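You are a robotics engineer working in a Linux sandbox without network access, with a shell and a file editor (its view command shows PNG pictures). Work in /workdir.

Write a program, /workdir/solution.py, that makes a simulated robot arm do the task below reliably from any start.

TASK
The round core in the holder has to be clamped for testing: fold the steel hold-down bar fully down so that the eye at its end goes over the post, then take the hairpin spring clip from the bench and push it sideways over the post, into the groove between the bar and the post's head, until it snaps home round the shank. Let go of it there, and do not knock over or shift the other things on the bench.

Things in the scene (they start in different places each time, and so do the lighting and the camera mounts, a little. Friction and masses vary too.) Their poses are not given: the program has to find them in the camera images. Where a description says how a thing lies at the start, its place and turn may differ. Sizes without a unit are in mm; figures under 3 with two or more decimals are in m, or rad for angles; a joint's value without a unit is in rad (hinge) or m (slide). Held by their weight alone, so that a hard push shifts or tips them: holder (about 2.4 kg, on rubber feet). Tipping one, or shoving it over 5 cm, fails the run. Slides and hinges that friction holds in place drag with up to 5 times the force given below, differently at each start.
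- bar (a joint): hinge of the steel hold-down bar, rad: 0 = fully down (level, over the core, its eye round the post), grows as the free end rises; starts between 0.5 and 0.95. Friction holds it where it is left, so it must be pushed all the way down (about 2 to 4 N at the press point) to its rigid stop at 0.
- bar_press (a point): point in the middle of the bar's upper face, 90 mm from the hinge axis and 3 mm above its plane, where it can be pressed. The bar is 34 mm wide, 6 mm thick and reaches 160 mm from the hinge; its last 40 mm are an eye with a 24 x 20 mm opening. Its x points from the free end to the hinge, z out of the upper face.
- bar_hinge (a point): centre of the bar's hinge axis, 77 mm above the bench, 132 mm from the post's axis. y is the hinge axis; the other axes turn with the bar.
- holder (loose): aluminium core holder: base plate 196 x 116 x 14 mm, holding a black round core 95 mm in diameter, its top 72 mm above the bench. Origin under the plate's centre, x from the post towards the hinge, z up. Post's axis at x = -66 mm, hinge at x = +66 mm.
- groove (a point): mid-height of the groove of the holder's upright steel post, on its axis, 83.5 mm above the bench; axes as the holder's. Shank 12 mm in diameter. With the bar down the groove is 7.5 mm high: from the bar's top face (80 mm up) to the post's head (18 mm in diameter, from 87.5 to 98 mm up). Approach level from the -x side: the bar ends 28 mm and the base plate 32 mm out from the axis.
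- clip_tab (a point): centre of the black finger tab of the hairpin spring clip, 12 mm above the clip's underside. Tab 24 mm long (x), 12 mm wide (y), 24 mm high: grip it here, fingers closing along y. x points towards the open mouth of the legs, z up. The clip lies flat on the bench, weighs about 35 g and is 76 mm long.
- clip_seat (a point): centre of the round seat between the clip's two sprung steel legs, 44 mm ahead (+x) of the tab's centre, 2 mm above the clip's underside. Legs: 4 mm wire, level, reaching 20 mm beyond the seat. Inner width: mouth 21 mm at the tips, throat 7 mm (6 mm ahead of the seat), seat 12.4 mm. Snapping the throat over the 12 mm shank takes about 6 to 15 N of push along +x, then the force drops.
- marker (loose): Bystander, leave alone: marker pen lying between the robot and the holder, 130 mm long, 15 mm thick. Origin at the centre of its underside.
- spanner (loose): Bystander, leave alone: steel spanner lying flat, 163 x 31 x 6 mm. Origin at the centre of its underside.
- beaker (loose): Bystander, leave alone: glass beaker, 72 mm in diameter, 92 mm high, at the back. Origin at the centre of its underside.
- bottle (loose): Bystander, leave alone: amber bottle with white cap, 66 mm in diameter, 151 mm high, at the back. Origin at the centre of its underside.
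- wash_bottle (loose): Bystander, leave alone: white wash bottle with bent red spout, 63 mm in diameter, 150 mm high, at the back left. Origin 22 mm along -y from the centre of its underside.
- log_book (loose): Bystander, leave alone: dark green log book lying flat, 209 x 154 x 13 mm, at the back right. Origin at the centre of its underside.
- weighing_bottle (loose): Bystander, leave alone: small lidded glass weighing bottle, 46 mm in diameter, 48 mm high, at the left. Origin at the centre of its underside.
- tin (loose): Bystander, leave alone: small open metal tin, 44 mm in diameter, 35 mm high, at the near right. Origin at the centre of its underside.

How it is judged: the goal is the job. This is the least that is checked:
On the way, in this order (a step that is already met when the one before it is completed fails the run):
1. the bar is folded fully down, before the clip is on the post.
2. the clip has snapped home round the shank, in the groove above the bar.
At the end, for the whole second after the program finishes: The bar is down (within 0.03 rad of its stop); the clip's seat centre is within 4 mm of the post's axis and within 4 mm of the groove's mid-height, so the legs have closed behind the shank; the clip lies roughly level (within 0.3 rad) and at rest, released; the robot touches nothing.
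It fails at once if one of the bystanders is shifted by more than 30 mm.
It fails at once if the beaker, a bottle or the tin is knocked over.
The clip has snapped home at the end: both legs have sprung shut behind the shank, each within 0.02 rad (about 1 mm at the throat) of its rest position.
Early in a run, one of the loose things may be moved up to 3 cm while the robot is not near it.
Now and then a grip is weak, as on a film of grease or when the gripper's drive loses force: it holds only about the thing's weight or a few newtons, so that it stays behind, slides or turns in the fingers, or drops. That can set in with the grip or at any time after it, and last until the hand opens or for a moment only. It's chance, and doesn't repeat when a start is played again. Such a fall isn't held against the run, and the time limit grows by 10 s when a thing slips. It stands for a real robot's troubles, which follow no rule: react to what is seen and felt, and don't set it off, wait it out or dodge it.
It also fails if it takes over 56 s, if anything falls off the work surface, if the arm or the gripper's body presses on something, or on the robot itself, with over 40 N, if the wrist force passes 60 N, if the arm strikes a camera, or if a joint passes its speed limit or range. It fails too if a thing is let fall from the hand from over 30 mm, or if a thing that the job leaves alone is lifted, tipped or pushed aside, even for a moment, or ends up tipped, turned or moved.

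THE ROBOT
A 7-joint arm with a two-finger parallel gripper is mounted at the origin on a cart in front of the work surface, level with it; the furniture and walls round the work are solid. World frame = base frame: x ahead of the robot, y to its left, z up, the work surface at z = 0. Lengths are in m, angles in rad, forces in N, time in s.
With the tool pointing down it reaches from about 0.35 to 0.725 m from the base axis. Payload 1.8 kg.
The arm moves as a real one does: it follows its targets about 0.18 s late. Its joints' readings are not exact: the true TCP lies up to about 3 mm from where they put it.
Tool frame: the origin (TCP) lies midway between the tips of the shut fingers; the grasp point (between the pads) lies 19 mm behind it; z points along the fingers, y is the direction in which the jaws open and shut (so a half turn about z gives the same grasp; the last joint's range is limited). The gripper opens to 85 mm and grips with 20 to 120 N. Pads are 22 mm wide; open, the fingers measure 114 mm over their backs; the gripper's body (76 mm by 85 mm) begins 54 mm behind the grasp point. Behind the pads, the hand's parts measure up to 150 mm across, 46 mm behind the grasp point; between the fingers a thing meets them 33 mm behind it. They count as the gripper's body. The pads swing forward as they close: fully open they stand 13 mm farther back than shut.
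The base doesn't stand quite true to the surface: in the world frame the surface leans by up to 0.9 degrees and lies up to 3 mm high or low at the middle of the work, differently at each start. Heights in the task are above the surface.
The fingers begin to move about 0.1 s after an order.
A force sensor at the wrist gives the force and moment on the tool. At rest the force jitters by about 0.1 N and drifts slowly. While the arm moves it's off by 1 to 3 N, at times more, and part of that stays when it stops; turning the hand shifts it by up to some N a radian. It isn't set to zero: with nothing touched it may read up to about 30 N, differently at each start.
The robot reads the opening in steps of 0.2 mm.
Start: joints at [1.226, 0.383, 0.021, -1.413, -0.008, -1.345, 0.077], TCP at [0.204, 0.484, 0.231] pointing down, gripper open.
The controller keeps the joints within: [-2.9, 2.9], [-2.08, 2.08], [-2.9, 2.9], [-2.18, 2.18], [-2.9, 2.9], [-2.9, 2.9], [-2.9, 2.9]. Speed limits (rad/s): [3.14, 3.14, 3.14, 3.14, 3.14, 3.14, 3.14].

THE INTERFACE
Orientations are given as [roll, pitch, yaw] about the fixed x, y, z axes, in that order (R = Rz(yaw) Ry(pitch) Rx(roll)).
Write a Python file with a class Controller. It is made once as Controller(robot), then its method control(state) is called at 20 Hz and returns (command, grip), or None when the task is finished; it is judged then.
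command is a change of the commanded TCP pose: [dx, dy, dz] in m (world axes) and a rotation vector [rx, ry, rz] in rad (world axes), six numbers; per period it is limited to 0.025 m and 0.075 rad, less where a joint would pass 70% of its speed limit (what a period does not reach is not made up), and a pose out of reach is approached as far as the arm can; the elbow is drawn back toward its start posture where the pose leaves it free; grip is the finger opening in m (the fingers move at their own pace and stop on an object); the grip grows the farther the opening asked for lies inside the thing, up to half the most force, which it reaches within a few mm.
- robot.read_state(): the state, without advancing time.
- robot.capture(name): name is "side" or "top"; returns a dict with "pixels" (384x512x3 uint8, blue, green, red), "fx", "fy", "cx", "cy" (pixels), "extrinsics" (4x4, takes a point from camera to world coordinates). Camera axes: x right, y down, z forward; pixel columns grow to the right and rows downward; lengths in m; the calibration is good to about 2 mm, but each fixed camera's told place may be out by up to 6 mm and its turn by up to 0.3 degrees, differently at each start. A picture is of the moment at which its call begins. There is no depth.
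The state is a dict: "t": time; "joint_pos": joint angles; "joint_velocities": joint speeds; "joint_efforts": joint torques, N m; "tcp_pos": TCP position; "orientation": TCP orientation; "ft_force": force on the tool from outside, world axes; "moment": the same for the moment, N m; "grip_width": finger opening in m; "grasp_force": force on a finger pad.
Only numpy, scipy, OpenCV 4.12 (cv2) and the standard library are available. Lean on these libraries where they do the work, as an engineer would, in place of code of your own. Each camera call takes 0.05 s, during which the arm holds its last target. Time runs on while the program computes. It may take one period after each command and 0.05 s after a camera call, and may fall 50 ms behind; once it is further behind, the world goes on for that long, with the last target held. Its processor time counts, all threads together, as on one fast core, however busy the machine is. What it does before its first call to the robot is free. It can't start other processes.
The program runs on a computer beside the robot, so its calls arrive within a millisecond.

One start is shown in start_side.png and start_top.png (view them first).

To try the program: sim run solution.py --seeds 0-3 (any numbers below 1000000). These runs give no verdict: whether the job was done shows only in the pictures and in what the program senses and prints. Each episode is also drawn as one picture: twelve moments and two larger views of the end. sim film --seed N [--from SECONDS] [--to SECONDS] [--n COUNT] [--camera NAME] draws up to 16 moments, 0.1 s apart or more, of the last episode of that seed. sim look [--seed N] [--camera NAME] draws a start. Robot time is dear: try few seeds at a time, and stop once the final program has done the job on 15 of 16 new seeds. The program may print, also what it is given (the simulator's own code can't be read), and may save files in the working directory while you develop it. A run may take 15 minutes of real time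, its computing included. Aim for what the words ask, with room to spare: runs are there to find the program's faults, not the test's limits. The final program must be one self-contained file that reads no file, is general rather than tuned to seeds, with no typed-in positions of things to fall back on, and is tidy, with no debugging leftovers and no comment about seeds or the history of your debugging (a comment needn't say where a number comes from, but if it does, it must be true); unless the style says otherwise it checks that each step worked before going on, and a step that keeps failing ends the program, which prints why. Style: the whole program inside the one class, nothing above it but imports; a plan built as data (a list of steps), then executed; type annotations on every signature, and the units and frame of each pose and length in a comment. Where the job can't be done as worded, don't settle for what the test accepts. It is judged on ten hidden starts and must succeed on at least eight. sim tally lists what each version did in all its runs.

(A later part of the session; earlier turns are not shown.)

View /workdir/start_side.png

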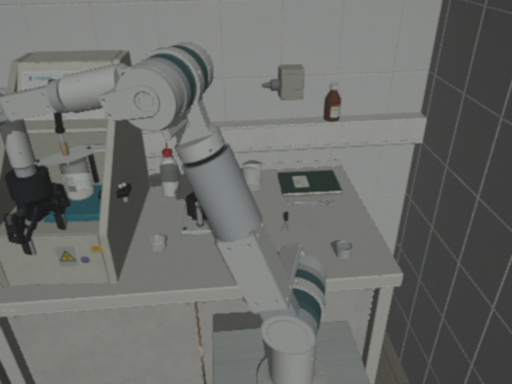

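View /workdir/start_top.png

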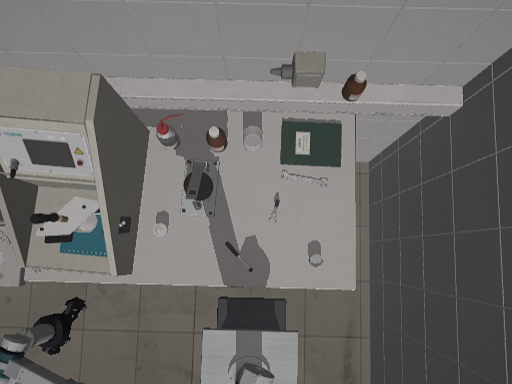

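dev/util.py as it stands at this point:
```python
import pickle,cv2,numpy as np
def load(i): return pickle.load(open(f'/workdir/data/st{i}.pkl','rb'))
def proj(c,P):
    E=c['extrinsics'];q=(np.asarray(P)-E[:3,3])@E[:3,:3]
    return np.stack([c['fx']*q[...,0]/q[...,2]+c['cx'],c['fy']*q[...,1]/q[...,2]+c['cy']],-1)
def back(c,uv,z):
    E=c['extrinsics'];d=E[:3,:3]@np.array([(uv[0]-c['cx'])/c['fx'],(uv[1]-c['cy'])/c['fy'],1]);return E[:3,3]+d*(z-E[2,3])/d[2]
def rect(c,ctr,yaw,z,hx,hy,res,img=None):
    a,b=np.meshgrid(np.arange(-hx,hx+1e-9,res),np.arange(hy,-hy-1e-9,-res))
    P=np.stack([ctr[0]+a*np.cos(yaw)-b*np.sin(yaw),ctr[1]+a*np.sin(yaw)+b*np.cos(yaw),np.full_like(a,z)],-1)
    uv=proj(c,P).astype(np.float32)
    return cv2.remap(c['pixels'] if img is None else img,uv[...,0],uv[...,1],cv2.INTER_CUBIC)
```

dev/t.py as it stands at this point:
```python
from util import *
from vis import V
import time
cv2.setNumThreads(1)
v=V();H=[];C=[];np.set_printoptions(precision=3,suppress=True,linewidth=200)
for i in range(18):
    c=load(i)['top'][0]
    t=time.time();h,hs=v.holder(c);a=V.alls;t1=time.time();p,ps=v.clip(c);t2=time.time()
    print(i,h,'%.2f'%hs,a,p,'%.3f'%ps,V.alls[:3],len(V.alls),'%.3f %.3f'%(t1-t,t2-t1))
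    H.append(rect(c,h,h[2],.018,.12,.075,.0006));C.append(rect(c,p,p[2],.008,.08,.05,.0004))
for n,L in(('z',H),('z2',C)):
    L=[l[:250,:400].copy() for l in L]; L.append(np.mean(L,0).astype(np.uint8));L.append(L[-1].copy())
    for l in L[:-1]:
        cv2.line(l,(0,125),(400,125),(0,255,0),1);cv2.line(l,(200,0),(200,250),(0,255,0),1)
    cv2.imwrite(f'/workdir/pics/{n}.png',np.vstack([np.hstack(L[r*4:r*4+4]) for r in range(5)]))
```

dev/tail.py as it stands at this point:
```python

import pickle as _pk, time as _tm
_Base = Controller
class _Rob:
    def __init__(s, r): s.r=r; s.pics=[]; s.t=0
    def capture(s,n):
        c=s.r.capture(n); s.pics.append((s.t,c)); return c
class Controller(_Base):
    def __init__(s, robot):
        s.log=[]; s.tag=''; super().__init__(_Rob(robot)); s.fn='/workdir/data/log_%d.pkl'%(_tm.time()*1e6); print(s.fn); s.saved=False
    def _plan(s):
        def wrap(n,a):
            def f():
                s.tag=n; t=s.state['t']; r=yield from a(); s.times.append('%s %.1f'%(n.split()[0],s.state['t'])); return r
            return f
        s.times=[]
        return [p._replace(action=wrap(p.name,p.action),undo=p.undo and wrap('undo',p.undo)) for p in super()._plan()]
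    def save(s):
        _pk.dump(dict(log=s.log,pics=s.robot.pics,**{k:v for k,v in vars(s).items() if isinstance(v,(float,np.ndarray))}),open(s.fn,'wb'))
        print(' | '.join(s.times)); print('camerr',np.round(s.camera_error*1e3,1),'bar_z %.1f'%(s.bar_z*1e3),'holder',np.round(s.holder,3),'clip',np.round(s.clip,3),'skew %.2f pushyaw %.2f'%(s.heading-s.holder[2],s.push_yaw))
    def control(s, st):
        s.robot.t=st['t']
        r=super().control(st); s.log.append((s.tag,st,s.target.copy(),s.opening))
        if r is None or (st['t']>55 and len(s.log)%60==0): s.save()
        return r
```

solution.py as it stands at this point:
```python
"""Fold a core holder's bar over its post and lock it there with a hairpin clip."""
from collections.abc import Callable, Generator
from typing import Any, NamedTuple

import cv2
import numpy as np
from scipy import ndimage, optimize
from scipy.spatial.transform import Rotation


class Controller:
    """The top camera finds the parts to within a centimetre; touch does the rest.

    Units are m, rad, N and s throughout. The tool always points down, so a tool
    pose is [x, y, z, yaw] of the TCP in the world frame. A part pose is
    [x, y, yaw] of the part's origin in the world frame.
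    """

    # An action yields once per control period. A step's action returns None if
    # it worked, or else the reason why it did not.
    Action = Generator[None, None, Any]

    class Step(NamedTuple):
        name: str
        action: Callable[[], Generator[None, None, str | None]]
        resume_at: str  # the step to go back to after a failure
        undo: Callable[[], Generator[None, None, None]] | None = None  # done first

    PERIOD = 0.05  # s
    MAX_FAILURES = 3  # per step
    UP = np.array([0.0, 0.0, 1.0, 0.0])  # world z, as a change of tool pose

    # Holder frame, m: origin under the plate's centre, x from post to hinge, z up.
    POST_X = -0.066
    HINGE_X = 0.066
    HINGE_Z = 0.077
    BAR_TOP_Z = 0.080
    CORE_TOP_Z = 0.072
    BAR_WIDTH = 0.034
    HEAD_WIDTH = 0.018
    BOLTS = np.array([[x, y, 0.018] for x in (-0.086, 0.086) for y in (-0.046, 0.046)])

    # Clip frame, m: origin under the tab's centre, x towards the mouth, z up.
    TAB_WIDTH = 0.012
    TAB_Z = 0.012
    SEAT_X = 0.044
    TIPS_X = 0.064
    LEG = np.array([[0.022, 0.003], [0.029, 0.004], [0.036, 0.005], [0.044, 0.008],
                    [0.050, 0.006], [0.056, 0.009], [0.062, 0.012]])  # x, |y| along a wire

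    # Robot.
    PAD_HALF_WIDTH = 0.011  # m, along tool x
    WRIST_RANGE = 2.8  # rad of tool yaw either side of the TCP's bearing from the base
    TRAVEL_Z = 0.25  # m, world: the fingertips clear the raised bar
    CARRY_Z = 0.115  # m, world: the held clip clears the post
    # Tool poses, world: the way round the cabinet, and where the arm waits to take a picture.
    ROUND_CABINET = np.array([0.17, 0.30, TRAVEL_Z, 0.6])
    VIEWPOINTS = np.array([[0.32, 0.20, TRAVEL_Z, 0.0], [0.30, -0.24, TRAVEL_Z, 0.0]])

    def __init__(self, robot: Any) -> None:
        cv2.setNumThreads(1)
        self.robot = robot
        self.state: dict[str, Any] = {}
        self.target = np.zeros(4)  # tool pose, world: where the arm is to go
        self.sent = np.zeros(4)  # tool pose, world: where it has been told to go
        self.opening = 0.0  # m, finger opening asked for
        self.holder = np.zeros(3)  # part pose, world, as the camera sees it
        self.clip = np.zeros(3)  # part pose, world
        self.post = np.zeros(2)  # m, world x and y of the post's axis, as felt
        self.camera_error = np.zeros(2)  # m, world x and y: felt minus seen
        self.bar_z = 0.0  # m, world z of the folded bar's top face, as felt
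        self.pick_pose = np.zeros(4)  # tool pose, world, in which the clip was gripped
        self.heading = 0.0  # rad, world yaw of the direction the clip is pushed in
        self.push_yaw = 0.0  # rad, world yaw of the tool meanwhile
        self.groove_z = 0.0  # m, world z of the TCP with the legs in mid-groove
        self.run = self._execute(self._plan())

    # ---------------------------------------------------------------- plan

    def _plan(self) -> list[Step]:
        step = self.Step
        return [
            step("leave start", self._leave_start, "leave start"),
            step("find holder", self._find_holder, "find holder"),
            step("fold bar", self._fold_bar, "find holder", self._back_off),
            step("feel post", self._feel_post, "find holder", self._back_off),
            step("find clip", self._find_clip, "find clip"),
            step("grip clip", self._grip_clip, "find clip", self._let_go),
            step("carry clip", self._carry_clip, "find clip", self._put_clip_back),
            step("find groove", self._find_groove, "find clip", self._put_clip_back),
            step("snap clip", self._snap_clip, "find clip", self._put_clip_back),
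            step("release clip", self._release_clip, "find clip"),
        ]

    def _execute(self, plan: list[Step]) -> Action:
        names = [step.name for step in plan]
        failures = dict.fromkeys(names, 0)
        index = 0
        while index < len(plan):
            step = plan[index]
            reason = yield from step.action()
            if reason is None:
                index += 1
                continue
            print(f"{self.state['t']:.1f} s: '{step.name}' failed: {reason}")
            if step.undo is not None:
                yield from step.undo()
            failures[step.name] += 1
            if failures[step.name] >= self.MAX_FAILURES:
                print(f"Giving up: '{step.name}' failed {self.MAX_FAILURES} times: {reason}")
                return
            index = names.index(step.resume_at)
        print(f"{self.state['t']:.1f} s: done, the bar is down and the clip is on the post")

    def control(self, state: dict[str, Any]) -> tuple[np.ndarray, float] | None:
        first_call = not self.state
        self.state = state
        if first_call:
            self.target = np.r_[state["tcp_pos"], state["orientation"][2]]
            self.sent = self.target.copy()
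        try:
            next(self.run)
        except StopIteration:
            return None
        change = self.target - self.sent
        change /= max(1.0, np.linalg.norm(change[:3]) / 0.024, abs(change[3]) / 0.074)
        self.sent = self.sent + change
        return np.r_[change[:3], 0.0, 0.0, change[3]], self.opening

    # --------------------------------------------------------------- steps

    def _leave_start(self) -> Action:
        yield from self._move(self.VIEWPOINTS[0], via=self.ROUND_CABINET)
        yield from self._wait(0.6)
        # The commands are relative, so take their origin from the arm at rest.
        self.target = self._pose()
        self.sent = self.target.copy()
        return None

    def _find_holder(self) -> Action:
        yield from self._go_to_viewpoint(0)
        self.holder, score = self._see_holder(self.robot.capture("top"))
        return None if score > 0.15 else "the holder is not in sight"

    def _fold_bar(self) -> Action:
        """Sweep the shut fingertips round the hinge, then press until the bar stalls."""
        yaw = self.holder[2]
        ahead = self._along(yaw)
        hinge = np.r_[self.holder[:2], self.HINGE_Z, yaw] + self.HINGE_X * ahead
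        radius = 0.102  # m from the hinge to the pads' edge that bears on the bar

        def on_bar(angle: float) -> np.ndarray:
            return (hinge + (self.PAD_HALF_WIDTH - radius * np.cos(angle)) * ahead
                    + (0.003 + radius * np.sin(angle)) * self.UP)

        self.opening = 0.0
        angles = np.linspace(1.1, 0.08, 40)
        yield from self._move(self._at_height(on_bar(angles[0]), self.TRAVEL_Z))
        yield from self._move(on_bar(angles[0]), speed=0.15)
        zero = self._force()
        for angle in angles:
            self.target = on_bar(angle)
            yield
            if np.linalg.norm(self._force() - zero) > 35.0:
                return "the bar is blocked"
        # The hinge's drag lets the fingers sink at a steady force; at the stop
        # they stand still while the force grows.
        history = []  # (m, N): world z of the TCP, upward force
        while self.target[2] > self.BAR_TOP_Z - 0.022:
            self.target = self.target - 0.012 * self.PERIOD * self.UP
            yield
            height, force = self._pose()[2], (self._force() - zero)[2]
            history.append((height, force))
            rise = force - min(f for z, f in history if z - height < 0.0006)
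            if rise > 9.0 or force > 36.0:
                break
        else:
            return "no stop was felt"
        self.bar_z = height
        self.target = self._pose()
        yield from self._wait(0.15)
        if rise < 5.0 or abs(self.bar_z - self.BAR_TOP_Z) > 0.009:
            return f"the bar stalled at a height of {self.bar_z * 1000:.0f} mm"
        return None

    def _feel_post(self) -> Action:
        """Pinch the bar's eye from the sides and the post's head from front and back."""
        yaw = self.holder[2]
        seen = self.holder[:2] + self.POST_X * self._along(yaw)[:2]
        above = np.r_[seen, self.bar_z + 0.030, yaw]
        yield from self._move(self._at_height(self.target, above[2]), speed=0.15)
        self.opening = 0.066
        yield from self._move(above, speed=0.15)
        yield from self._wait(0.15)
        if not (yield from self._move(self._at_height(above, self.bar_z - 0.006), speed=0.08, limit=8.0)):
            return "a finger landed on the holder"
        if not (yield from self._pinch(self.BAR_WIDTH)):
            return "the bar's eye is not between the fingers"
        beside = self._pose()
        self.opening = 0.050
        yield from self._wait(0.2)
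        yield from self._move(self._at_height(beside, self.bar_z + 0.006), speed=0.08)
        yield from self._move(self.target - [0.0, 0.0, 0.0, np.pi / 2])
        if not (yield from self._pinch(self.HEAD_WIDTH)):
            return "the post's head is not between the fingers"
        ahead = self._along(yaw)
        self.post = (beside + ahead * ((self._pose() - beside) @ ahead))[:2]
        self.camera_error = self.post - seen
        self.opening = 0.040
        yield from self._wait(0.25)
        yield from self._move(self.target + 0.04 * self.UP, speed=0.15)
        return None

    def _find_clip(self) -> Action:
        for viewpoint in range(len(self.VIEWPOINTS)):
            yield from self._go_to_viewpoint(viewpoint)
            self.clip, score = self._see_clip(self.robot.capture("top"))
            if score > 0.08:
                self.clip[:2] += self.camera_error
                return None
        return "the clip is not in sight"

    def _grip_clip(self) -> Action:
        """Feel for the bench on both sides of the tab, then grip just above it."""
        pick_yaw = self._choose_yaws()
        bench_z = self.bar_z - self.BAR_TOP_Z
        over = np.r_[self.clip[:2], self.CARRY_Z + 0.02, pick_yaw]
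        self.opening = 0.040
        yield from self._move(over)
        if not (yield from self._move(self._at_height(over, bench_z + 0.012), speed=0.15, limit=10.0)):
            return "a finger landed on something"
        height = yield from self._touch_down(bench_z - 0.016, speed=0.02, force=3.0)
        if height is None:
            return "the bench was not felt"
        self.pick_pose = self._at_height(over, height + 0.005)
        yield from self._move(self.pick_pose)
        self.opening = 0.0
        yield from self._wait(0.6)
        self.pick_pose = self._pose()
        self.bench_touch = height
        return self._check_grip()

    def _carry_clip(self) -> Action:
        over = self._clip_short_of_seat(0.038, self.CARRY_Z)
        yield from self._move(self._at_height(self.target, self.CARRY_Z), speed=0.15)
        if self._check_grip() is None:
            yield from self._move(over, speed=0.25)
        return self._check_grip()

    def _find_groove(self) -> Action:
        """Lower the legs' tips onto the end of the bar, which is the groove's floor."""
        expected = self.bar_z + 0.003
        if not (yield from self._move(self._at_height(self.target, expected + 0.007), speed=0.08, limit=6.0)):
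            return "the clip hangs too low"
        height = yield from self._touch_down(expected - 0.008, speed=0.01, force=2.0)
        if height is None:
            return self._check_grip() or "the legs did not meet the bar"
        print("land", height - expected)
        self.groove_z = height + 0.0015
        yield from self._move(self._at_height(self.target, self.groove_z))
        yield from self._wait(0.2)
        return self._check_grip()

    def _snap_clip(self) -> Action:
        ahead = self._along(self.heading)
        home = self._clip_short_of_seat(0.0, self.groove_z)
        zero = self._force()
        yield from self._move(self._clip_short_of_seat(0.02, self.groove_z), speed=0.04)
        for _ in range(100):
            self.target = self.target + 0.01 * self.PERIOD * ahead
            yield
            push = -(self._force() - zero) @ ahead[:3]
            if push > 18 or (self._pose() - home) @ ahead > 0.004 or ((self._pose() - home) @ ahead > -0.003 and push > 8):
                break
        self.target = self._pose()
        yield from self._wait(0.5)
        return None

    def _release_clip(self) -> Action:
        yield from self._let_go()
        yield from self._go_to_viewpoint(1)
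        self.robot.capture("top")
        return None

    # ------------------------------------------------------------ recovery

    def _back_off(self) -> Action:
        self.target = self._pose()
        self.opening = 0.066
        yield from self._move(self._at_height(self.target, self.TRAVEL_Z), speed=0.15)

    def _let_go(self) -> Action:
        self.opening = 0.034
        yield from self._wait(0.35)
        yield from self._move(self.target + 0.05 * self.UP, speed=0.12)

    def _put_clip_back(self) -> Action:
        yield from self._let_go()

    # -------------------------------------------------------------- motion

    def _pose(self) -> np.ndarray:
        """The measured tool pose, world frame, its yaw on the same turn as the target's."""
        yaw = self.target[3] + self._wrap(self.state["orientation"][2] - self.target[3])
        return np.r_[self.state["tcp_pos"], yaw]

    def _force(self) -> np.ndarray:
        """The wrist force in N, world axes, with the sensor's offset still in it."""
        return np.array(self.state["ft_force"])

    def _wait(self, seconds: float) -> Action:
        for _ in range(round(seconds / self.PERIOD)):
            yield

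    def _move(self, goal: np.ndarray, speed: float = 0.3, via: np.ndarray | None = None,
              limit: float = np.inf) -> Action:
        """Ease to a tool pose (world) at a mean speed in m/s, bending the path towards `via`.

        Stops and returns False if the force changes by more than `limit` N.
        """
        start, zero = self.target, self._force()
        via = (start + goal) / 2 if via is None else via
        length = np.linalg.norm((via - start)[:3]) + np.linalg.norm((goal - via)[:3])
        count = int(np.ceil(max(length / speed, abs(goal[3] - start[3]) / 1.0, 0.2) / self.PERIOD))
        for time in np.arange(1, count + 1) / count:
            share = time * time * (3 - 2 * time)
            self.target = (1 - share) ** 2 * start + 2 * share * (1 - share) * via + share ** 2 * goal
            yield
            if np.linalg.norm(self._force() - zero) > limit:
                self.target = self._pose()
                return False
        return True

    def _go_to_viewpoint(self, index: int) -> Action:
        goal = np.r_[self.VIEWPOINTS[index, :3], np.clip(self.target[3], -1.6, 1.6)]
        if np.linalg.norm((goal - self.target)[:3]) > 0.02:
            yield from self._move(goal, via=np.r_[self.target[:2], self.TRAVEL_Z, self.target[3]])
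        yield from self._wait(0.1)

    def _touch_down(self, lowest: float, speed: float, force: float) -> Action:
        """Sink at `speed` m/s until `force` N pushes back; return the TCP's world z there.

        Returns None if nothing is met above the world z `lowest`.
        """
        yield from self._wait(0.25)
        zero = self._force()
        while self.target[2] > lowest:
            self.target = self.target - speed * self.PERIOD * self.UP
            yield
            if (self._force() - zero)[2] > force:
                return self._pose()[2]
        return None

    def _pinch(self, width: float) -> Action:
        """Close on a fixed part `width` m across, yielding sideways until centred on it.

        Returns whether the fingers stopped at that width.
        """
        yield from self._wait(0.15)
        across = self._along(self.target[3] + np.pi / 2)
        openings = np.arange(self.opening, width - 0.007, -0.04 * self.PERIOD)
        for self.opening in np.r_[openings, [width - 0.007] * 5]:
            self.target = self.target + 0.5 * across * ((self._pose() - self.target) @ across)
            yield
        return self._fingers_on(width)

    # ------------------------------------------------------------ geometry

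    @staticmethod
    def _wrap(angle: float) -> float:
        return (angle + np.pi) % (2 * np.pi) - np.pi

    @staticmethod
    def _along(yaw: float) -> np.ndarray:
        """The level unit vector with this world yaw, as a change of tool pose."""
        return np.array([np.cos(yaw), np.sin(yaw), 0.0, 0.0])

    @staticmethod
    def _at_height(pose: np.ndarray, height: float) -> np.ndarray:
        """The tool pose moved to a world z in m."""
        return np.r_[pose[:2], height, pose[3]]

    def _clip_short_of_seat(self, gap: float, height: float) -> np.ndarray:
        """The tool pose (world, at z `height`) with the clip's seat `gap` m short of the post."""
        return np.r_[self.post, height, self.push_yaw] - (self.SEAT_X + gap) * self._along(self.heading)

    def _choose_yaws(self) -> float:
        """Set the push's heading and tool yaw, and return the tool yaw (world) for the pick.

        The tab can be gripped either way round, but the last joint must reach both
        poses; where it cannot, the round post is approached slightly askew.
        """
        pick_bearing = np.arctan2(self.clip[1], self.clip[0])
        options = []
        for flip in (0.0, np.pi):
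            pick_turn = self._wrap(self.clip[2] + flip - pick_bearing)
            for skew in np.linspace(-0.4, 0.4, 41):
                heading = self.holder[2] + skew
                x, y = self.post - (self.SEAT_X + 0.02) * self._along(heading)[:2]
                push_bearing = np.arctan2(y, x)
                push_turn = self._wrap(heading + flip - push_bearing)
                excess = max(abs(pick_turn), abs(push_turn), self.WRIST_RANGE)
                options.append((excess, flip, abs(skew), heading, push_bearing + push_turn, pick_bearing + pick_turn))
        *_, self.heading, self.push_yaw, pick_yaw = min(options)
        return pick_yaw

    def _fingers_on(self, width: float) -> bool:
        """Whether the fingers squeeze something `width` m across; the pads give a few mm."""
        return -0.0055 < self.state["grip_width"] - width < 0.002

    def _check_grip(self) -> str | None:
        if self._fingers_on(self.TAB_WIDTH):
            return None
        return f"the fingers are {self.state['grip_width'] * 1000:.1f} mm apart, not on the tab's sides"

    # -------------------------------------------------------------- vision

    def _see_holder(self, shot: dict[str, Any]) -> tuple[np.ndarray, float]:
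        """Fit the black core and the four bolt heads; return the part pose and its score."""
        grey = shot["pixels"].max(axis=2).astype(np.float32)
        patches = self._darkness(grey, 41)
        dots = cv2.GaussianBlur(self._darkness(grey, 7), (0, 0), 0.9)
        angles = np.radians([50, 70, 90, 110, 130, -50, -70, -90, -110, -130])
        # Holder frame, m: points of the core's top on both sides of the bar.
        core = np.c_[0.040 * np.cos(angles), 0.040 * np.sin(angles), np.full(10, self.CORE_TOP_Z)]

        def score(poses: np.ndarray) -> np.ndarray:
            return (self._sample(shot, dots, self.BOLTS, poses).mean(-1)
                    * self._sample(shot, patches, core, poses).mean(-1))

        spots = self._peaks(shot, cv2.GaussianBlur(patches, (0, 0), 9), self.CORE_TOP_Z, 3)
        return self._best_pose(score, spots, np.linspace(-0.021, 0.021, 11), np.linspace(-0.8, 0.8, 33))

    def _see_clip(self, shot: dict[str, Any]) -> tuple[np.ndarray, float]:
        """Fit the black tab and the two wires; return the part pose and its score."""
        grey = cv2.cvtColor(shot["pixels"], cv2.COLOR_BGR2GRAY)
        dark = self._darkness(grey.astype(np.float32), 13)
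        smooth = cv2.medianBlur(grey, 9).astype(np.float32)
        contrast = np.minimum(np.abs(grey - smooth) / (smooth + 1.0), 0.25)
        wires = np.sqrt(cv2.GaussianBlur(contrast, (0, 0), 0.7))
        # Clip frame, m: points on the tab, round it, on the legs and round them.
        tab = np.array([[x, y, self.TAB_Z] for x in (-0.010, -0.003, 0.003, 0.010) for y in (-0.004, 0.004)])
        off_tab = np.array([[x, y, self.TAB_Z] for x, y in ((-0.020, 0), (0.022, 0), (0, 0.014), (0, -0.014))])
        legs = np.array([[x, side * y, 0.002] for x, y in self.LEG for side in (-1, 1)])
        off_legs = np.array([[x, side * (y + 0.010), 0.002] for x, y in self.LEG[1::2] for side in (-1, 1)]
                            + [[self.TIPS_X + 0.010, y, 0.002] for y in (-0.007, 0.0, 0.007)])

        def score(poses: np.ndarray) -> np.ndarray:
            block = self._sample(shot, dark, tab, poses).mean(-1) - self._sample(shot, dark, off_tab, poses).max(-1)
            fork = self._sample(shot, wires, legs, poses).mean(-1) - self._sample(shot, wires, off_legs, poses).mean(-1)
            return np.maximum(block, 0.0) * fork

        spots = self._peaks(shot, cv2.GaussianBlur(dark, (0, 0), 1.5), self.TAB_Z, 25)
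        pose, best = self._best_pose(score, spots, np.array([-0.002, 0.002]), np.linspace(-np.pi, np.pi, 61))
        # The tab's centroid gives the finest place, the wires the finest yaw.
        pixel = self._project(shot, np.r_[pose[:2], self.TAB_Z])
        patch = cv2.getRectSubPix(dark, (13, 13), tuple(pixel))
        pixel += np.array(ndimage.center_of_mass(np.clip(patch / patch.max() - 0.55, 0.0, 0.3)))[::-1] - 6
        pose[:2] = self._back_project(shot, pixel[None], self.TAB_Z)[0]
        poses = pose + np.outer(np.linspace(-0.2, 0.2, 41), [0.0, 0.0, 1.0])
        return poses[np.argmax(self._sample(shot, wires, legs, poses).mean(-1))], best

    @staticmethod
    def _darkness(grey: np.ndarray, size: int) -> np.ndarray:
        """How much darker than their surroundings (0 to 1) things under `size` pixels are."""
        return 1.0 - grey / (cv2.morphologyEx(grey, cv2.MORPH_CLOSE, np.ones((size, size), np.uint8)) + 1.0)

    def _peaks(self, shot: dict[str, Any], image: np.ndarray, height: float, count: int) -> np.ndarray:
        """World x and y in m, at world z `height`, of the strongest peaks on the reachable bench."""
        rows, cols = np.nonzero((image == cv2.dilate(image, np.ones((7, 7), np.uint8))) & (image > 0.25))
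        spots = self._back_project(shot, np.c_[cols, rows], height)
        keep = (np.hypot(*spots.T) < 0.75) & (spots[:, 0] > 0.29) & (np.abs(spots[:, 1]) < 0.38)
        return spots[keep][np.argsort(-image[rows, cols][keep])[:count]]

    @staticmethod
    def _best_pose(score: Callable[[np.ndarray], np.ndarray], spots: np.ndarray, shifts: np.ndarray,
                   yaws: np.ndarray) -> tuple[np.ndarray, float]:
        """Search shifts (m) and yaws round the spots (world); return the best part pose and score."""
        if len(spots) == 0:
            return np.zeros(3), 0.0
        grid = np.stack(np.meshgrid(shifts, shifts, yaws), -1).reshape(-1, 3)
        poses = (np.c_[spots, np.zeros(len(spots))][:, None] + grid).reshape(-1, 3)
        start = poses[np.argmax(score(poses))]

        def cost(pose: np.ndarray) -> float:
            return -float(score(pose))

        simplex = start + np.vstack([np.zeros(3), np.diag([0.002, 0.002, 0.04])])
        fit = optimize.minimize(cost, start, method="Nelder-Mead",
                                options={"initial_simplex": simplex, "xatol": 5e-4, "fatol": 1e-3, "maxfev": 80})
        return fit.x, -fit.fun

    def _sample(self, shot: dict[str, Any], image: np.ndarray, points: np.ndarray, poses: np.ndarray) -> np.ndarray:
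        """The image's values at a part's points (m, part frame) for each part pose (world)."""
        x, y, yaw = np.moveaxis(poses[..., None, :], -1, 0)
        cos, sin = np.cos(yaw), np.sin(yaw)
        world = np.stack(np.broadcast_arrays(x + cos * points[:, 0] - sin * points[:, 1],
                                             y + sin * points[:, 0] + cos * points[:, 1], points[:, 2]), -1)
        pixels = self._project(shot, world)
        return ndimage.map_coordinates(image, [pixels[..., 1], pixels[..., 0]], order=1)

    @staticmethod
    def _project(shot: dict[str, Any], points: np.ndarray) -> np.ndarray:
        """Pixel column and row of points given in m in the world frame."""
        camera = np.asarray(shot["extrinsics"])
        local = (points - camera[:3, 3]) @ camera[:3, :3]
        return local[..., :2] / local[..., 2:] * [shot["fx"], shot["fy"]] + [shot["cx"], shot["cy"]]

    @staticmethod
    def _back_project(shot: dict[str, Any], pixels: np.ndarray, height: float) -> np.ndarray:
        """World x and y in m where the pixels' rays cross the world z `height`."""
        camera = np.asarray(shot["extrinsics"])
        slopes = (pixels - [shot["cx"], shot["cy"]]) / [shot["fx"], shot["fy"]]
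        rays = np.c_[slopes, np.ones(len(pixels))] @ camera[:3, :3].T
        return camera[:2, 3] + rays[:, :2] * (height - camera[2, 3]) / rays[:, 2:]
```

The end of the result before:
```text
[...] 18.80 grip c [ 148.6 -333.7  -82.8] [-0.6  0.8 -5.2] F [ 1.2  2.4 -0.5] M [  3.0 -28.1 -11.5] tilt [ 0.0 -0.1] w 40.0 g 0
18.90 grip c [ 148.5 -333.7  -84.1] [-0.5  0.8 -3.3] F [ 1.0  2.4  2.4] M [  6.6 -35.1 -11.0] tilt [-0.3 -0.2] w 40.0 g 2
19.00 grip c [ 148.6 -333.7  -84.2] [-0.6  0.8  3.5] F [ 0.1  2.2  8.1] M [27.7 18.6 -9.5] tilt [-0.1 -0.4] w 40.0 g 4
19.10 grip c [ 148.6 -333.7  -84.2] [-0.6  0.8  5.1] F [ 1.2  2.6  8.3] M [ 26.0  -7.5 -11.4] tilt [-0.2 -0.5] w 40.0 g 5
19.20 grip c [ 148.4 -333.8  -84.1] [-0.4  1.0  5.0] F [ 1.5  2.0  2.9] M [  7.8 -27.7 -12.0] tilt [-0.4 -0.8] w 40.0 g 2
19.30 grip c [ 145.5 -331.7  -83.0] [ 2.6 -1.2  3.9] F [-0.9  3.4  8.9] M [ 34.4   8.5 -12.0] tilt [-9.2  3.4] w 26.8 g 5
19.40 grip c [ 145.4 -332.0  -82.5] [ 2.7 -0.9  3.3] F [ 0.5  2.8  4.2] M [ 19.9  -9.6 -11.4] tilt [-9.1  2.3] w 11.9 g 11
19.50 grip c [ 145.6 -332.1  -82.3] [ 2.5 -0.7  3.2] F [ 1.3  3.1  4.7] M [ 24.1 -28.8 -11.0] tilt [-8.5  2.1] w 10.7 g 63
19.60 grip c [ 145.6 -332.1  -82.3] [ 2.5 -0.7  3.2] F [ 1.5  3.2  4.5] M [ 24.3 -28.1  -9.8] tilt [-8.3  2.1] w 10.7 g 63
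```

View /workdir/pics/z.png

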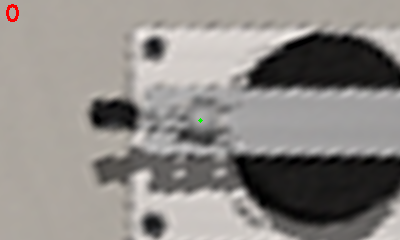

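```bash
cd /workdir; python3 - <<'E'
import pickle,numpy as np,cv2
d=pickle.load(open('data/run0.pkl','rb'))
cv2.imwrite('pics/z.png',np.hstack([cv2.resize(c['pixels'][100:340,100:380],None,fx=2.2,fy=2.2) for t,c in d['pics']]))
v=np.array([s['joint_velocities'] for _,s,_,_ in d['log']]);t=np.array([s['t'] for _,s,_,_ in d['log']]);q=np.array([s['joint_pos'] for _,s,_,_ in d['log']])
print(abs(v).max(0),t[abs(v).argmax(0)],q.min(0),q.max(0))
for k in range(0,len(t),25):
    s=d['log'][k][1]; print(d['log'][k][0],q[k].round(2),round(np.arctan2(s['tcp_pos'][1],s['tcp_pos'][0])-s['orientation'][2]-q[k,6],3))
E
```

View /workdir/pics/z.png

```text
[0.80806698 0.79750085 0.43080151 1.25779952 0.51063805 0.48686688
 2.15219518] [21.55  2.85  0.8   2.95 28.1   3.65 15.65] [-0.3745827   0.05063548 -0.33774221 -1.78568208 -0.08523493 -1.62130328
 -0.86346199] [ 1.24298784  0.82012786  0.12584555 -0.76336599  0.17583272 -0.96594475
  2.25102117]
leave start [ 1.23  0.39  0.03 -1.42  0.   -1.34  0.07] -0.071
leave start [ 1.    0.09 -0.33 -1.74  0.03 -1.32  0.62] -0.075
fold bar [ 0.72  0.25 -0.28 -1.56  0.07 -1.35  0.52] -0.018
fold bar [ 0.26  0.77 -0.1  -0.9   0.07 -1.46  0.51] -0.018
fold bar [ 0.28  0.7  -0.05 -1.18  0.04 -1.26  0.56] -0.034
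fold bar [ 0.27  0.71 -0.02 -1.3   0.01 -1.13  0.59] -0.05
feel post [ 0.3   0.61 -0.   -1.4  -0.   -1.13  0.64] -0.064
feel post [ 0.29  0.64  0.01 -1.45 -0.01 -1.06  0.64] -0.067
feel post [ 0.3   0.63 -0.01 -1.43  0.01 -1.08  0.78] -0.058
feel post [ 0.45  0.68 -0.25 -1.38  0.18 -1.1   2.07] 0.065
feel post [ 0.39  0.65 -0.15 -1.41  0.1  -1.1   2.14] 0.014
find clip [ 0.38  0.48 -0.08 -1.36  0.03 -1.29  2.18] -0.042
grip clip [ 0.61  0.07 -0.06 -1.79  0.   -1.29  1.97] -0.093
grip clip [-0.2   0.51  0.02 -1.43 -0.01 -1.2  -0.37] -0.076
grip clip [-0.36  0.78  0.11 -1.31 -0.08 -1.05 -0.85] -0.114
grip clip [-0.35  0.82  0.08 -1.34 -0.07 -0.99 -0.85] -0.108
carry clip [-0.35  0.78  0.08 -1.31 -0.06 -1.05 -0.86] -0.101
carry clip [-0.03  0.54 -0.02 -1.5   0.01 -1.1  -0.26] -0.055
find groove [ 0.46  0.5  -0.09 -1.64  0.05 -1.    0.7 ] -0.03
find groove [ 0.44  0.51 -0.06 -1.66  0.03 -0.97  0.71] -0.043
snap clip [ 0.4   0.53 -0.04 -1.62  0.02 -0.99  0.7 ] -0.051
snap clip [ 0.37  0.55 -0.02 -1.59  0.01 -1.    0.69] -0.062
snap clip [ 0.36  0.56 -0.01 -1.56  0.02 -1.03  0.71] -0.051
release clip [ 0.36  0.5  -0.   -1.53  0.   -1.11  0.72] -0.065
release clip [ 0.13  0.17 -0.13 -1.67  0.02 -1.29  0.34] -0.067
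```

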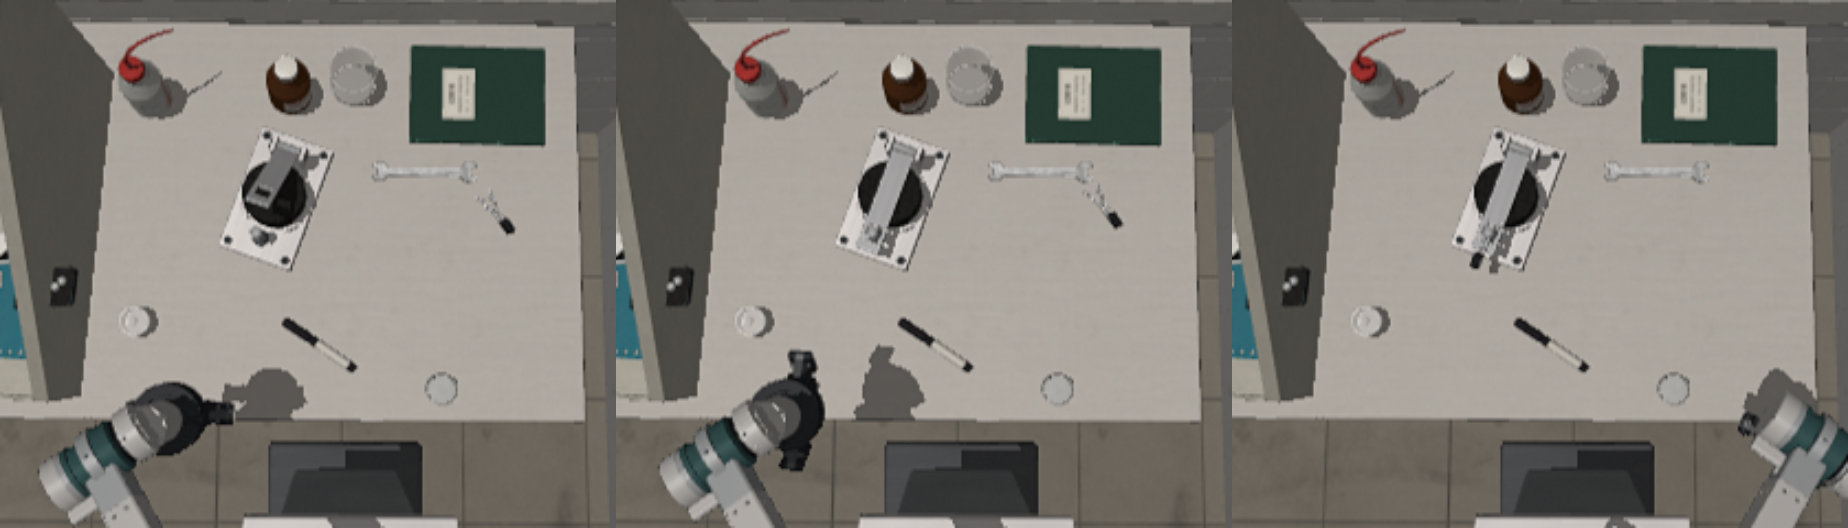

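```bash
cd /workdir; python3 - <<'E'
s=open('solution.py').read()
def rep(a,b,new):
    global s
    i=s.index(a); j=s.index(b,i); s=s[:i]+new+s[j:]
s=s.replace("from scipy.spatial.transform import Rotation\n","")
rep("    def _find_clip","    # -------------------------------------------------------------- motion",'''    def _find_clip(self) -> Action:
        for viewpoint in range(len(self.VIEWPOINTS)):
            yield from self._go_to_viewpoint(viewpoint)
            shot = self.robot.capture("top")
            holder, holder_score = self._see_holder(shot)
            self.clip, clip_score = self._see_clip(shot)
            if holder_score > self.HOLDER_SCORE and clip_score > self.CLIP_SCORE:
                break
        else:
            return "the clip and the holder are not both in sight"
        # The post, both seen and felt, tells how far out the camera is.
        self.holder = holder
        if self.camera_error is None:
            self.camera_error = self.post - self._seen_post()
        self.post = self._seen_post() + self.camera_error
        self.clip[:2] += self.camera_error
        return None

    def _grip_clip(self) -> Action:
        """Feel for the bench on both sides of the tab, then grip just above it."""
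        pick_yaw = self._choose_yaws()
        bench_z = self.bar_z - self.BAR_TOP_Z
        over = np.r_[self.clip[:2], self.CARRY_Z + 0.02, pick_yaw]
        self.opening = 0.040
        yield from self._move(over, via=self._at_height((self.target + over) / 2, self.TRAVEL_Z))
        yield from self._move(self._at_height(over, bench_z + 0.040), speed=0.2)
        yield from self._settle()
        touch = yield from self._touch_down(bench_z - 0.020, speed=0.03, force=3.0)
        if touch is None or touch > bench_z + 0.014:
            return "the fingers did not come down on the bench"
        yield from self._move(self._at_height(over, touch + self.PAD_SWING + 0.002))
        yield from self._settle()
        self.opening = 0.0
        yield from self._wait(0.5)
        self.pick_pose = self._pose()
        self.grip_height = self.pick_pose[2] - touch - self.PAD_SWING
        return self._check_grip()

    def _carry_clip(self) -> Action:
        yield from self._move(self._at_height(self.target, self.CARRY_Z), speed=0.15)
        if self._check_grip() is None:
            over = self._clip_short_of_seat(0.038, self.CARRY_Z)
            if not (yield from self._move(over, speed=0.25, limit=12.0)):
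                return "the clip struck something"
            yield from self._settle()
        return self._check_grip()

    def _find_groove(self) -> Action:
        """Lower the legs' tips onto the end of the bar, which is the groove's floor."""
        expected = self.bar_z + self.grip_height
        if not (yield from self._move(self._at_height(self.target, expected + 0.005), speed=0.08, limit=6.0)):
            return "the clip hangs too low"
        yield from self._wait(0.25)
        touch = yield from self._touch_down(expected - 0.010, speed=0.01, force=2.0)
        if touch is None:
            return self._check_grip() or "the legs did not meet the bar"
        print("land", round((touch - expected) * 1e3, 1), round(self.grip_height * 1e3, 1))
        if abs(touch - expected) > 0.004:
            return "the clip has shifted in the fingers"
        self.groove_z = touch + 0.0018
        yield from self._move(self._at_height(self.target, self.groove_z))
        yield from self._settle()
        return self._check_grip()

    def _snap_clip(self) -> Action:
        """Push the clip home, and tug at it to make sure that it has locked."""
        zero = self._force()
        yield from self._move(self._clip_short_of_seat(0.021, self.groove_z), speed=0.04)
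        for _ in range(2):
            reason = yield from self._push(zero)
            if reason is not None:
                return reason
            seated = self._at_height(self._pose(), self.groove_z)
            if (yield from self._tug(zero)):
                yield from self._move(seated - 0.0005 * self._along(self.heading))
                yield from self._wait(0.2)
                return None
        return "the clip came off the post when tugged"

    def _release_clip(self) -> Action:
        yield from self._let_go()
        if self.state["t"] > self.LAST_LOOK:
            return None
        yield from self._go_to_viewpoint(int(self.post[1] > 0.0))
        shot = self.robot.capture("top")
        tabs = self._see_tabs(shot, self.BAR_TOP_Z + self.TAB_Z) + self.camera_error
        expected = self._clip_short_of_seat(0.0, 0.0)[:2]
        print("tab", np.round((tabs[np.argmin(np.linalg.norm(tabs - expected, axis=1))] - expected) * 1e3, 1))
        if not np.any(np.linalg.norm(tabs - expected, axis=1) < 0.012):
            return "the clip is not seen on the post"
        return None

    # ------------------------------------------------------------ recovery

    def _back_off(self) -> Action:
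        self.target = self._pose()
        self.opening = 0.066
        yield from self._move(self._at_height(self.target, self.TRAVEL_Z), speed=0.15)

    def _let_go(self) -> Action:
        self.opening = 0.040
        yield from self._wait(0.4)
        yield from self._move(self.target + 0.05 * self.UP, speed=0.12)

    def _put_clip_back(self) -> Action:
        """Lay the clip down where it was picked up, so that it can be gripped afresh."""
        self.target = self._pose()
        clear = self._clip_short_of_seat(0.050, self.target[2] + 0.001)
        if np.linalg.norm((self.target - clear)[:3]) < 0.07:
            yield from self._move(clear, speed=0.08)
        if self._check_grip() is None:
            # Coming in backwards trails the legs, which levels a clip that droops.
            ahead = self._along(self.clip[2])
            yield from self._move(self._at_height(self.target, self.CARRY_Z), speed=0.15)
            yield from self._move(self._at_height(self.pick_pose, self.CARRY_Z) + 0.015 * ahead, speed=0.25)
            yield from self._move(self.pick_pose + 0.004 * ahead, speed=0.1, limit=15.0,
                                  via=self.pick_pose + 0.020 * ahead + 0.04 * self.UP)
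            yield from self._settle()
        yield from self._let_go()

''')
rep("    def _go_to_viewpoint","    def _pinch",'''    def _settle(self) -> Action:
        """Wait for the arm to arrive; if it stops short, order the rest of the way again."""
        for _ in range(2):
            for _ in range(round(0.8 / self.PERIOD)):
                error = self._pose() - self.target
                if np.linalg.norm(error[:2]) < 0.002 and abs(error[2]) < 0.001 and abs(error[3]) < 0.02:
                    return
                yield
            if np.linalg.norm(error[:3]) < 0.004 and abs(error[3]) < 0.03:
                return
            print("resync", error)
            self.sent = self._pose()

    def _go_to_viewpoint(self, index: int) -> Action:
        goal = self.VIEWPOINTS[index].copy()
        if np.linalg.norm((goal - self.target)[:3]) > 0.02:
            bearing = self._bearing(goal)
            goal[3] = np.clip(self.target[3], bearing - 2.4, bearing + 2.4)
            yield from self._move(goal, via=self._at_height(self.target, self.TRAVEL_Z))
        yield from self._wait(0.1)

    def _touch_down(self, lowest: float, speed: float, force: float) -> Action:
        """Sink at `speed` m/s until `force` N pushes back; return the TCP's world z there.

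        Returns None if nothing is met before the target reaches the world z `lowest`.
        """
        zero = self._force()
        while self.target[2] > lowest:
            self.target = self.target - speed * self.PERIOD * self.UP
            yield
            if (self._force() - zero)[2] > force:
                self.target = self._at_height(self.target, self._pose()[2])
                return self.target[2]
        return None

    def _push(self, zero: np.ndarray) -> Action:
        """Push along the heading until the clip stalls; `zero` is the free force in N.

        The force rises at the throat, drops as it snaps, and rises again at the back
        of the seat. Returns the reason if the fingers get there without any of that.
        """
        ahead = self._along(self.heading)
        home = self._clip_short_of_seat(0.0, self.groove_z)
        peak, snapped = 0.0, False
        while (self.target - home) @ ahead < 0.030:
            self.target = self.target + 0.012 * self.PERIOD * ahead
            yield
            force = (zero - self._force()) @ ahead[:3]
            overshoot = (self._pose() - home) @ ahead  # m
            peak = max(peak, force)
            snapped = snapped or (peak > 2.5 and force < 0.5 * peak and overshoot > -0.011)
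            if force > (6.0 if snapped else 19.0):
                return None
            if overshoot > (0.008 if snapped else 0.0) or self._check_grip():
                break
        return self._check_grip() or "the clip slides in the fingers"

    def _tug(self, zero: np.ndarray) -> Action:
        """Draw back gently and return whether the clip holds on; `zero` is the free force in N."""
        ahead = self._along(self.heading)
        start = self._pose()
        self.target = self._at_height(start, self.groove_z)
        for _ in range(round(1.5 / self.PERIOD)):
            self.target = self.target - 0.010 * self.PERIOD * ahead
            yield
            if (self._force() - zero) @ ahead[:3] > 2.5:
                return True
            if (start - self._pose()) @ ahead > 0.005:
                break
        return False

''')
s=s.replace('''        count = int(np.ceil(max(length / speed, abs(goal[3] - start[3]) / 1.0, 0.2) / self.PERIOD))
''','''        turn = goal[3] - start[3]
        wrist_turn = turn - self._bearing(goal) + self._bearing(start)
        count = int(np.ceil(max(length / speed, abs(turn) / 0.98, abs(wrist_turn) / 1.2, 0.2) / self.PERIOD))
''')
s=s.replace('''    @staticmethod
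    def _along(''','''    @staticmethod
    def _bearing(pose: np.ndarray) -> float:
        """The world yaw at which a world pose lies from the robot's base."""
        return float(np.arctan2(pose[1], pose[0]))

    @staticmethod
    def _along(''')
s=s.replace('''    def _clip_short_of_seat''','''    def _seen_post(self) -> np.ndarray:
        """World x and y in m of the post's axis, as the camera sees it."""
        return self.holder[:2] + self.POST_X * self._along(self.holder[2])[:2]

    def _clip_short_of_seat''')
s=s.replace("pick_bearing = np.arctan2(self.clip[1], self.clip[0])","pick_bearing = self._bearing(self.clip)")
s=s.replace('''                x, y = self.post - (self.SEAT_X + 0.02) * self._along(heading)[:2]
                push_bearing = np.arctan2(y, x)
''','''                push_bearing = self._bearing(self.post - (self.SEAT_X + 0.02) * self._along(heading)[:2])
''')
s=s.replace('''        seen = self.holder[:2] + self.POST_X * self._along(yaw)[:2]
        above = np.r_[seen, self''','''        above = np.r_[self._seen_post(), self''')
s=s.replace("self.camera_error = self.post - seen\n","self.camera_error = None\n")
s=s.replace("self.camera_error = np.zeros(2)  #","self.camera_error: np.ndarray | None = None  #")
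s=s.replace("score > 0.15 else","score > self.HOLDER_SCORE else")
s=s.replace("WRIST_RANGE = 2.8 ","WRIST_RANGE = 2.77 ")
s=s.replace('''    # Holder frame, m: origin''','''    LAST_LOOK = 50.0  # s: any later there is no time to look at the finished job
    HOLDER_SCORE = 0.15  # least match that counts as seeing the holder
    CLIP_SCORE = 0.05  # least match that counts as seeing the clip

    # Holder frame, m: origin''',1).replace("tool pose\n\n    LAST_LOOK","tool pose\n    LAST_LOOK")
s=s.replace('''    WRIST_RANGE''','''    PAD_SWING = 0.002  # m that the fingertips advance while closing on the tab
    WRIST_RANGE''',1)
s=s.replace('''        self.heading = 0.0 ''','''        self.grip_height = 0.0  # m from the held clip's underside up to the TCP
        self.heading = 0.0 ''')
s=s.replace('''        yield from self._move(on_bar(angles[0]), speed=0.15)
''','''        if not (yield from self._move(on_bar(angles[0]), speed=0.15, limit=30.0)):
            return "the fingers landed on something"
''')
# vision
rep("        spots = self._peaks(shot, cv2.GaussianBlur(patches","    @staticmethod\n    def _darkness",'''        blurred = cv2.GaussianBlur(patches, (0, 0), 9)
        rows, cols = np.nonzero((blurred == cv2.dilate(blurred, np.ones((7, 7), np.uint8))) & (blurred > 0.2))
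        darkest_first = np.argsort(-blurred[rows, cols])
        spots = self._on_bench(shot, np.c_[cols, rows][darkest_first], self.CORE_TOP_Z)[:3]
        shifts = np.linspace(-0.021, 0.021, 11)
        poses = self._poses_round(spots, shifts, np.linspace(-0.8, 0.8, 33))
        if len(poses) == 0:
            return np.zeros(3), 0.0
        start = poses[np.argmin(mismatch(poses))]
        simplex = start + np.vstack([np.zeros(3), np.diag([0.002, 0.002, 0.04])])
        fit = optimize.minimize(mismatch, start, method="Nelder-Mead",
                                options={"initial_simplex": simplex, "xatol": 2e-4, "fatol": 1e-3})
        return fit.x, -fit.fun

    def _see_tabs(self, shot: dict[str, Any], height: float) -> np.ndarray:
        """World x and y in m, at world z `height`, of the black blobs as long as the clip's tab."""
        dark = self._darkness(cv2.cvtColor(shot["pixels"], cv2.COLOR_BGR2GRAY).astype(np.float32), 13)
        # Comparing with the darkest pixel nearby parts a black thing from its shadow.
        black = (dark > 0.3) & (dark > 0.65 * cv2.dilate(dark, np.ones((7, 7), np.uint8)))
        _, labels, stats, centres = cv2.connectedComponentsWithStats(black.astype(np.uint8), connectivity=4)
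        pixel_size = shot["extrinsics"][2][3] / shot["fx"]  # m on the bench
        areas = stats[:, cv2.CC_STAT_AREA] * pixel_size ** 2
        tabs = []
        for label in np.nonzero((areas > 180e-6) & (areas < 800e-6))[0]:
            left, top, width, tall = stats[label, :4]
            _, sides, _ = cv2.minAreaRect(np.argwhere(labels[top:top + tall, left:left + width] == label))
            if 0.020 < (max(sides) + 1) * pixel_size < 0.042:
                tabs.append(label)
        return self._on_bench(shot, centres[tabs], height)

    def _see_clip(self, shot: dict[str, Any]) -> tuple[np.ndarray, float]:
        """Find the tab with two thin wires leading from it; return the part pose and its score."""
        grey = cv2.cvtColor(shot["pixels"], cv2.COLOR_BGR2GRAY)
        dark = self._darkness(grey.astype(np.float32), 13)
        smooth = cv2.medianBlur(grey, 9).astype(np.float32)
        contrast = np.minimum(np.abs(grey - smooth) / (smooth + 1.0), 0.25)
        wires = np.sqrt(cv2.GaussianBlur(contrast, (0, 0), 0.7))
        # Clip frame, m: points on the tab, round it, on the legs and round them.
        tab = np.array([[x, y, self.TAB_Z] for x in (-0.010, -0.003, 0.003, 0.010) for y in (-0.004, 0.004)])
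        off_tab = np.array([[x, y, self.TAB_Z] for x, y in ((-0.020, 0), (0.022, 0), (0, 0.014), (0, -0.014))])
        legs = np.array([[x, side * y, 0.002] for x, y in self.LEG for side in (-1, 1)])
        off_legs = np.array([[x, side * (y + 0.010), 0.002] for x, y in self.LEG[1::2] for side in (-1, 1)]
                            + [[self.TIPS_X + 0.010, y, 0.002] for y in (-0.007, 0.0, 0.007)])
        poses = self._poses_round(self._see_tabs(shot, self.TAB_Z), np.zeros(1), np.arange(-np.pi, np.pi, 0.015))
        if len(poses) == 0:
            return np.zeros(3), 0.0
        block = self._sample(shot, dark, tab, poses).mean(-1) - self._sample(shot, dark, off_tab, poses).mean(-1)
        fork = self._sample(shot, wires, legs, poses).mean(-1) - self._sample(shot, wires, off_legs, poses).mean(-1)
        scores = np.maximum(block, 0.0) * fork
        return poses[np.argmax(scores)], scores.max()

''')
s=s.replace('''        def score(poses: np.ndarray) -> np.ndarray:
            return (self._sample(shot, dots, self.BOLTS, poses).mean(-1)
                    * self''','''        def mismatch(poses: np.ndarray) -> np.ndarray:
            return -(self._sample(shot, dots, self.BOLTS, poses).mean(-1)
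                     * self''')
rep("    def _peaks","    def _sample",'''    @staticmethod
    def _poses_round(spots: np.ndarray, shifts: np.ndarray, yaws: np.ndarray) -> np.ndarray:
        """Part poses (world) for every spot, every shift in m along x and y, and every yaw."""
        grid = np.stack(np.meshgrid(shifts, shifts, yaws), -1).reshape(-1, 3)
        return (np.c_[spots, np.zeros(len(spots))][:, None] + grid).reshape(-1, 3)

''')
i=s.index("    @staticmethod\n    def _back_project")
s=s[:i]+'''    @staticmethod
    def _on_bench(shot: dict[str, Any], pixels: np.ndarray, height: float) -> np.ndarray:
        """World x and y in m where the pixels' rays cross world z `height`, if within the work area."""
        camera = np.asarray(shot["extrinsics"])
        slopes = (pixels - [shot["cx"], shot["cy"]]) / [shot["fx"], shot["fy"]]
        rays = np.c_[slopes, np.ones(len(pixels))] @ camera[:3, :3].T
        spots = camera[:2, 3] + rays[:, :2] * (height - camera[2, 3]) / rays[:, 2:]
        return spots[(np.hypot(*spots.T) < 0.75) & (spots[:, 0] > 0.29) & (np.abs(spots[:, 1]) < 0.38)]
'''
open('solution.py','w').write(s)
E
sed -i 's/np.round(s.camera_error\*1e3,1)/s.camera_error is not None and np.round(s.camera_error*1e3,1)/' dev/tail.py
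cat > dev/t.py <<'E'
from util import *
import sys,time; sys.path.insert(0,'/workdir')
from solution import Controller
v=Controller(None);np.set_printoptions(precision=3,suppress=True,linewidth=200)
shots=[load(i)['top'][0] for i in range(18)]
c=dict(shots[0]);c['pixels']=cv2.imread('/workdir/start_top.png');shots.append(c)
shots+=[c for t,c in pickle.load(open('/workdir/data/run0.pkl','rb'))['pics']]
for i,c in enumerate(shots):
    t=time.time();h,hs=v._see_holder(c);t1=time.time();p,ps=v._see_clip(c);t2=time.time()
    tabs=v._see_tabs(c,.012); rest=tabs[np.linalg.norm(tabs-p[:2],axis=1)>.005]
    v._see_tabs=lambda a,b:rest; p2,s2=v._see_clip(c); del v._see_tabs
    print(i,h,'%.2f'%hs,p,'%.3f'%ps,len(tabs),p2,'%.3f'%s2,'%.3f %.3f'%(t1-t,t2-t1))
E
python3 dev/t.py
```

```text
0 [ 0.629  0.116 -0.341] 0.53 [ 0.587 -0.237  0.563] 0.175 4 [ 0.567  0.133 -1.057] 0.057 0.055 0.022
1 [0.568 0.057 0.307] 0.51 [ 0.472 -0.273  2.168] 0.196 6 [0.544 0.047 2.378] 0.061 0.028 0.030
2 [ 0.598  0.146 -0.292] 0.52 [ 0.47  -0.15  -1.687] 0.158 8 [ 0.534  0.164 -1.672] 0.061 0.048 0.043
3 [0.538 0.097 0.059] 0.51 [ 0.456 -0.322  2.213] 0.196 4 [0.5   0.104 0.953] 0.090 0.035 0.027
4 [ 0.621  0.049 -0.307] 0.49 [ 0.562 -0.056 -1.297] 0.173 3 [0.617 0.064 1.823] 0.059 0.047 0.018
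5 [ 0.624  0.147 -0.157] 0.49 [ 0.548 -0.328  1.373] 0.169 3 [0.596 0.168 0.623] 0.086 0.038 0.024
6 [ 0.571  0.097 -0.084] 0.34 [ 0.511 -0.16   0.473] 0.152 3 [ 0.503  0.101 -0.862] 0.052 0.036 0.024
7 [ 0.622  0.225 -0.192] 0.53 [ 0.586 -0.159  1.418] 0.180 4 [0.601 0.258 0.443] 0.085 0.046 0.025
8 [0.51  0.24  0.194] 0.49 [ 0.468 -0.245 -1.312] 0.174 4 [ 0.583  0.235 -0.817] 0.047 0.035 0.017
9 [0.596 0.124 0.189] 0.51 [ 0.558 -0.1   -2.092] 0.207 5 [0.531 0.111 2.198] 0.065 0.029 0.019
10 [ 0.566  0.158 -0.252] 0.40 [ 0.524 -0.298  2.633] 0.172 4 [0.501 0.172 0.068] 0.060 0.021 0.016
11 [ 0.582  0.108 -0.331] 0.56 [ 0.502 -0.195  1.163] 0.159 6 [0.557 0.136 0.608] 0.089 0.036 0.020
12 [ 0.548  0.156 -0.226] 0.50 [ 0.514 -0.073  2.138] 0.211 4 [0.524 0.183 0.503] 0.058 0.028 0.021
13 [ 0.539  0.187 -0.164] 0.42 [ 0.477 -0.131 -0.487] 0.150 4 [0.503 0.215 0.623] 0.055 0.026 0.022
14 [0.542 0.161 0.255] 0.53 [ 0.496 -0.222 -2.302] 0.181 5 [0.531 0.175 2.438] 0.045 0.035 0.021
15 [ 0.564  0.15  -0.326] 0.31 [ 0.446 -0.064 -0.337] 0.154 4 [ 0.555  0.18  -2.842] 0.065 0.033 0.022
16 [ 0.617  0.129 -0.108] 0.50 [ 0.512 -0.162  0.383] 0.219 7 [0.614 0.149 2.138] 0.079 0.037 0.032
17 [ 0.628  0.006 -0.095] 0.41 [ 0.541 -0.134 -0.157] 0.156 3 [ 0.606  0.009 -1.927] 0.052 0.046 0.020
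18 [ 0.639  0.204 -0.076] 0.30 [ 0.586 -0.058  2.888] 0.121 5 [ 0.578  0.211 -2.272] 0.051 0.042 0.022
19 [ 0.629  0.116 -0.341] 0.54 [ 0.587 -0.237  0.578] 0.176 6 [0.334 0.174 1.838] 0.057 0.046 0.028
20 [ 0.63   0.116 -0.341] 0.55 [ 0.596 -0.225  0.593] 0.133 5 [0.687 0.066 1.313] 0.035 0.042 0.023
21 [ 0.63   0.116 -0.341] 0.55 [ 0.533  0.164 -0.457] 0.087 3 [0.687 0.065 0.608] 0.036 0.037 0.020
```

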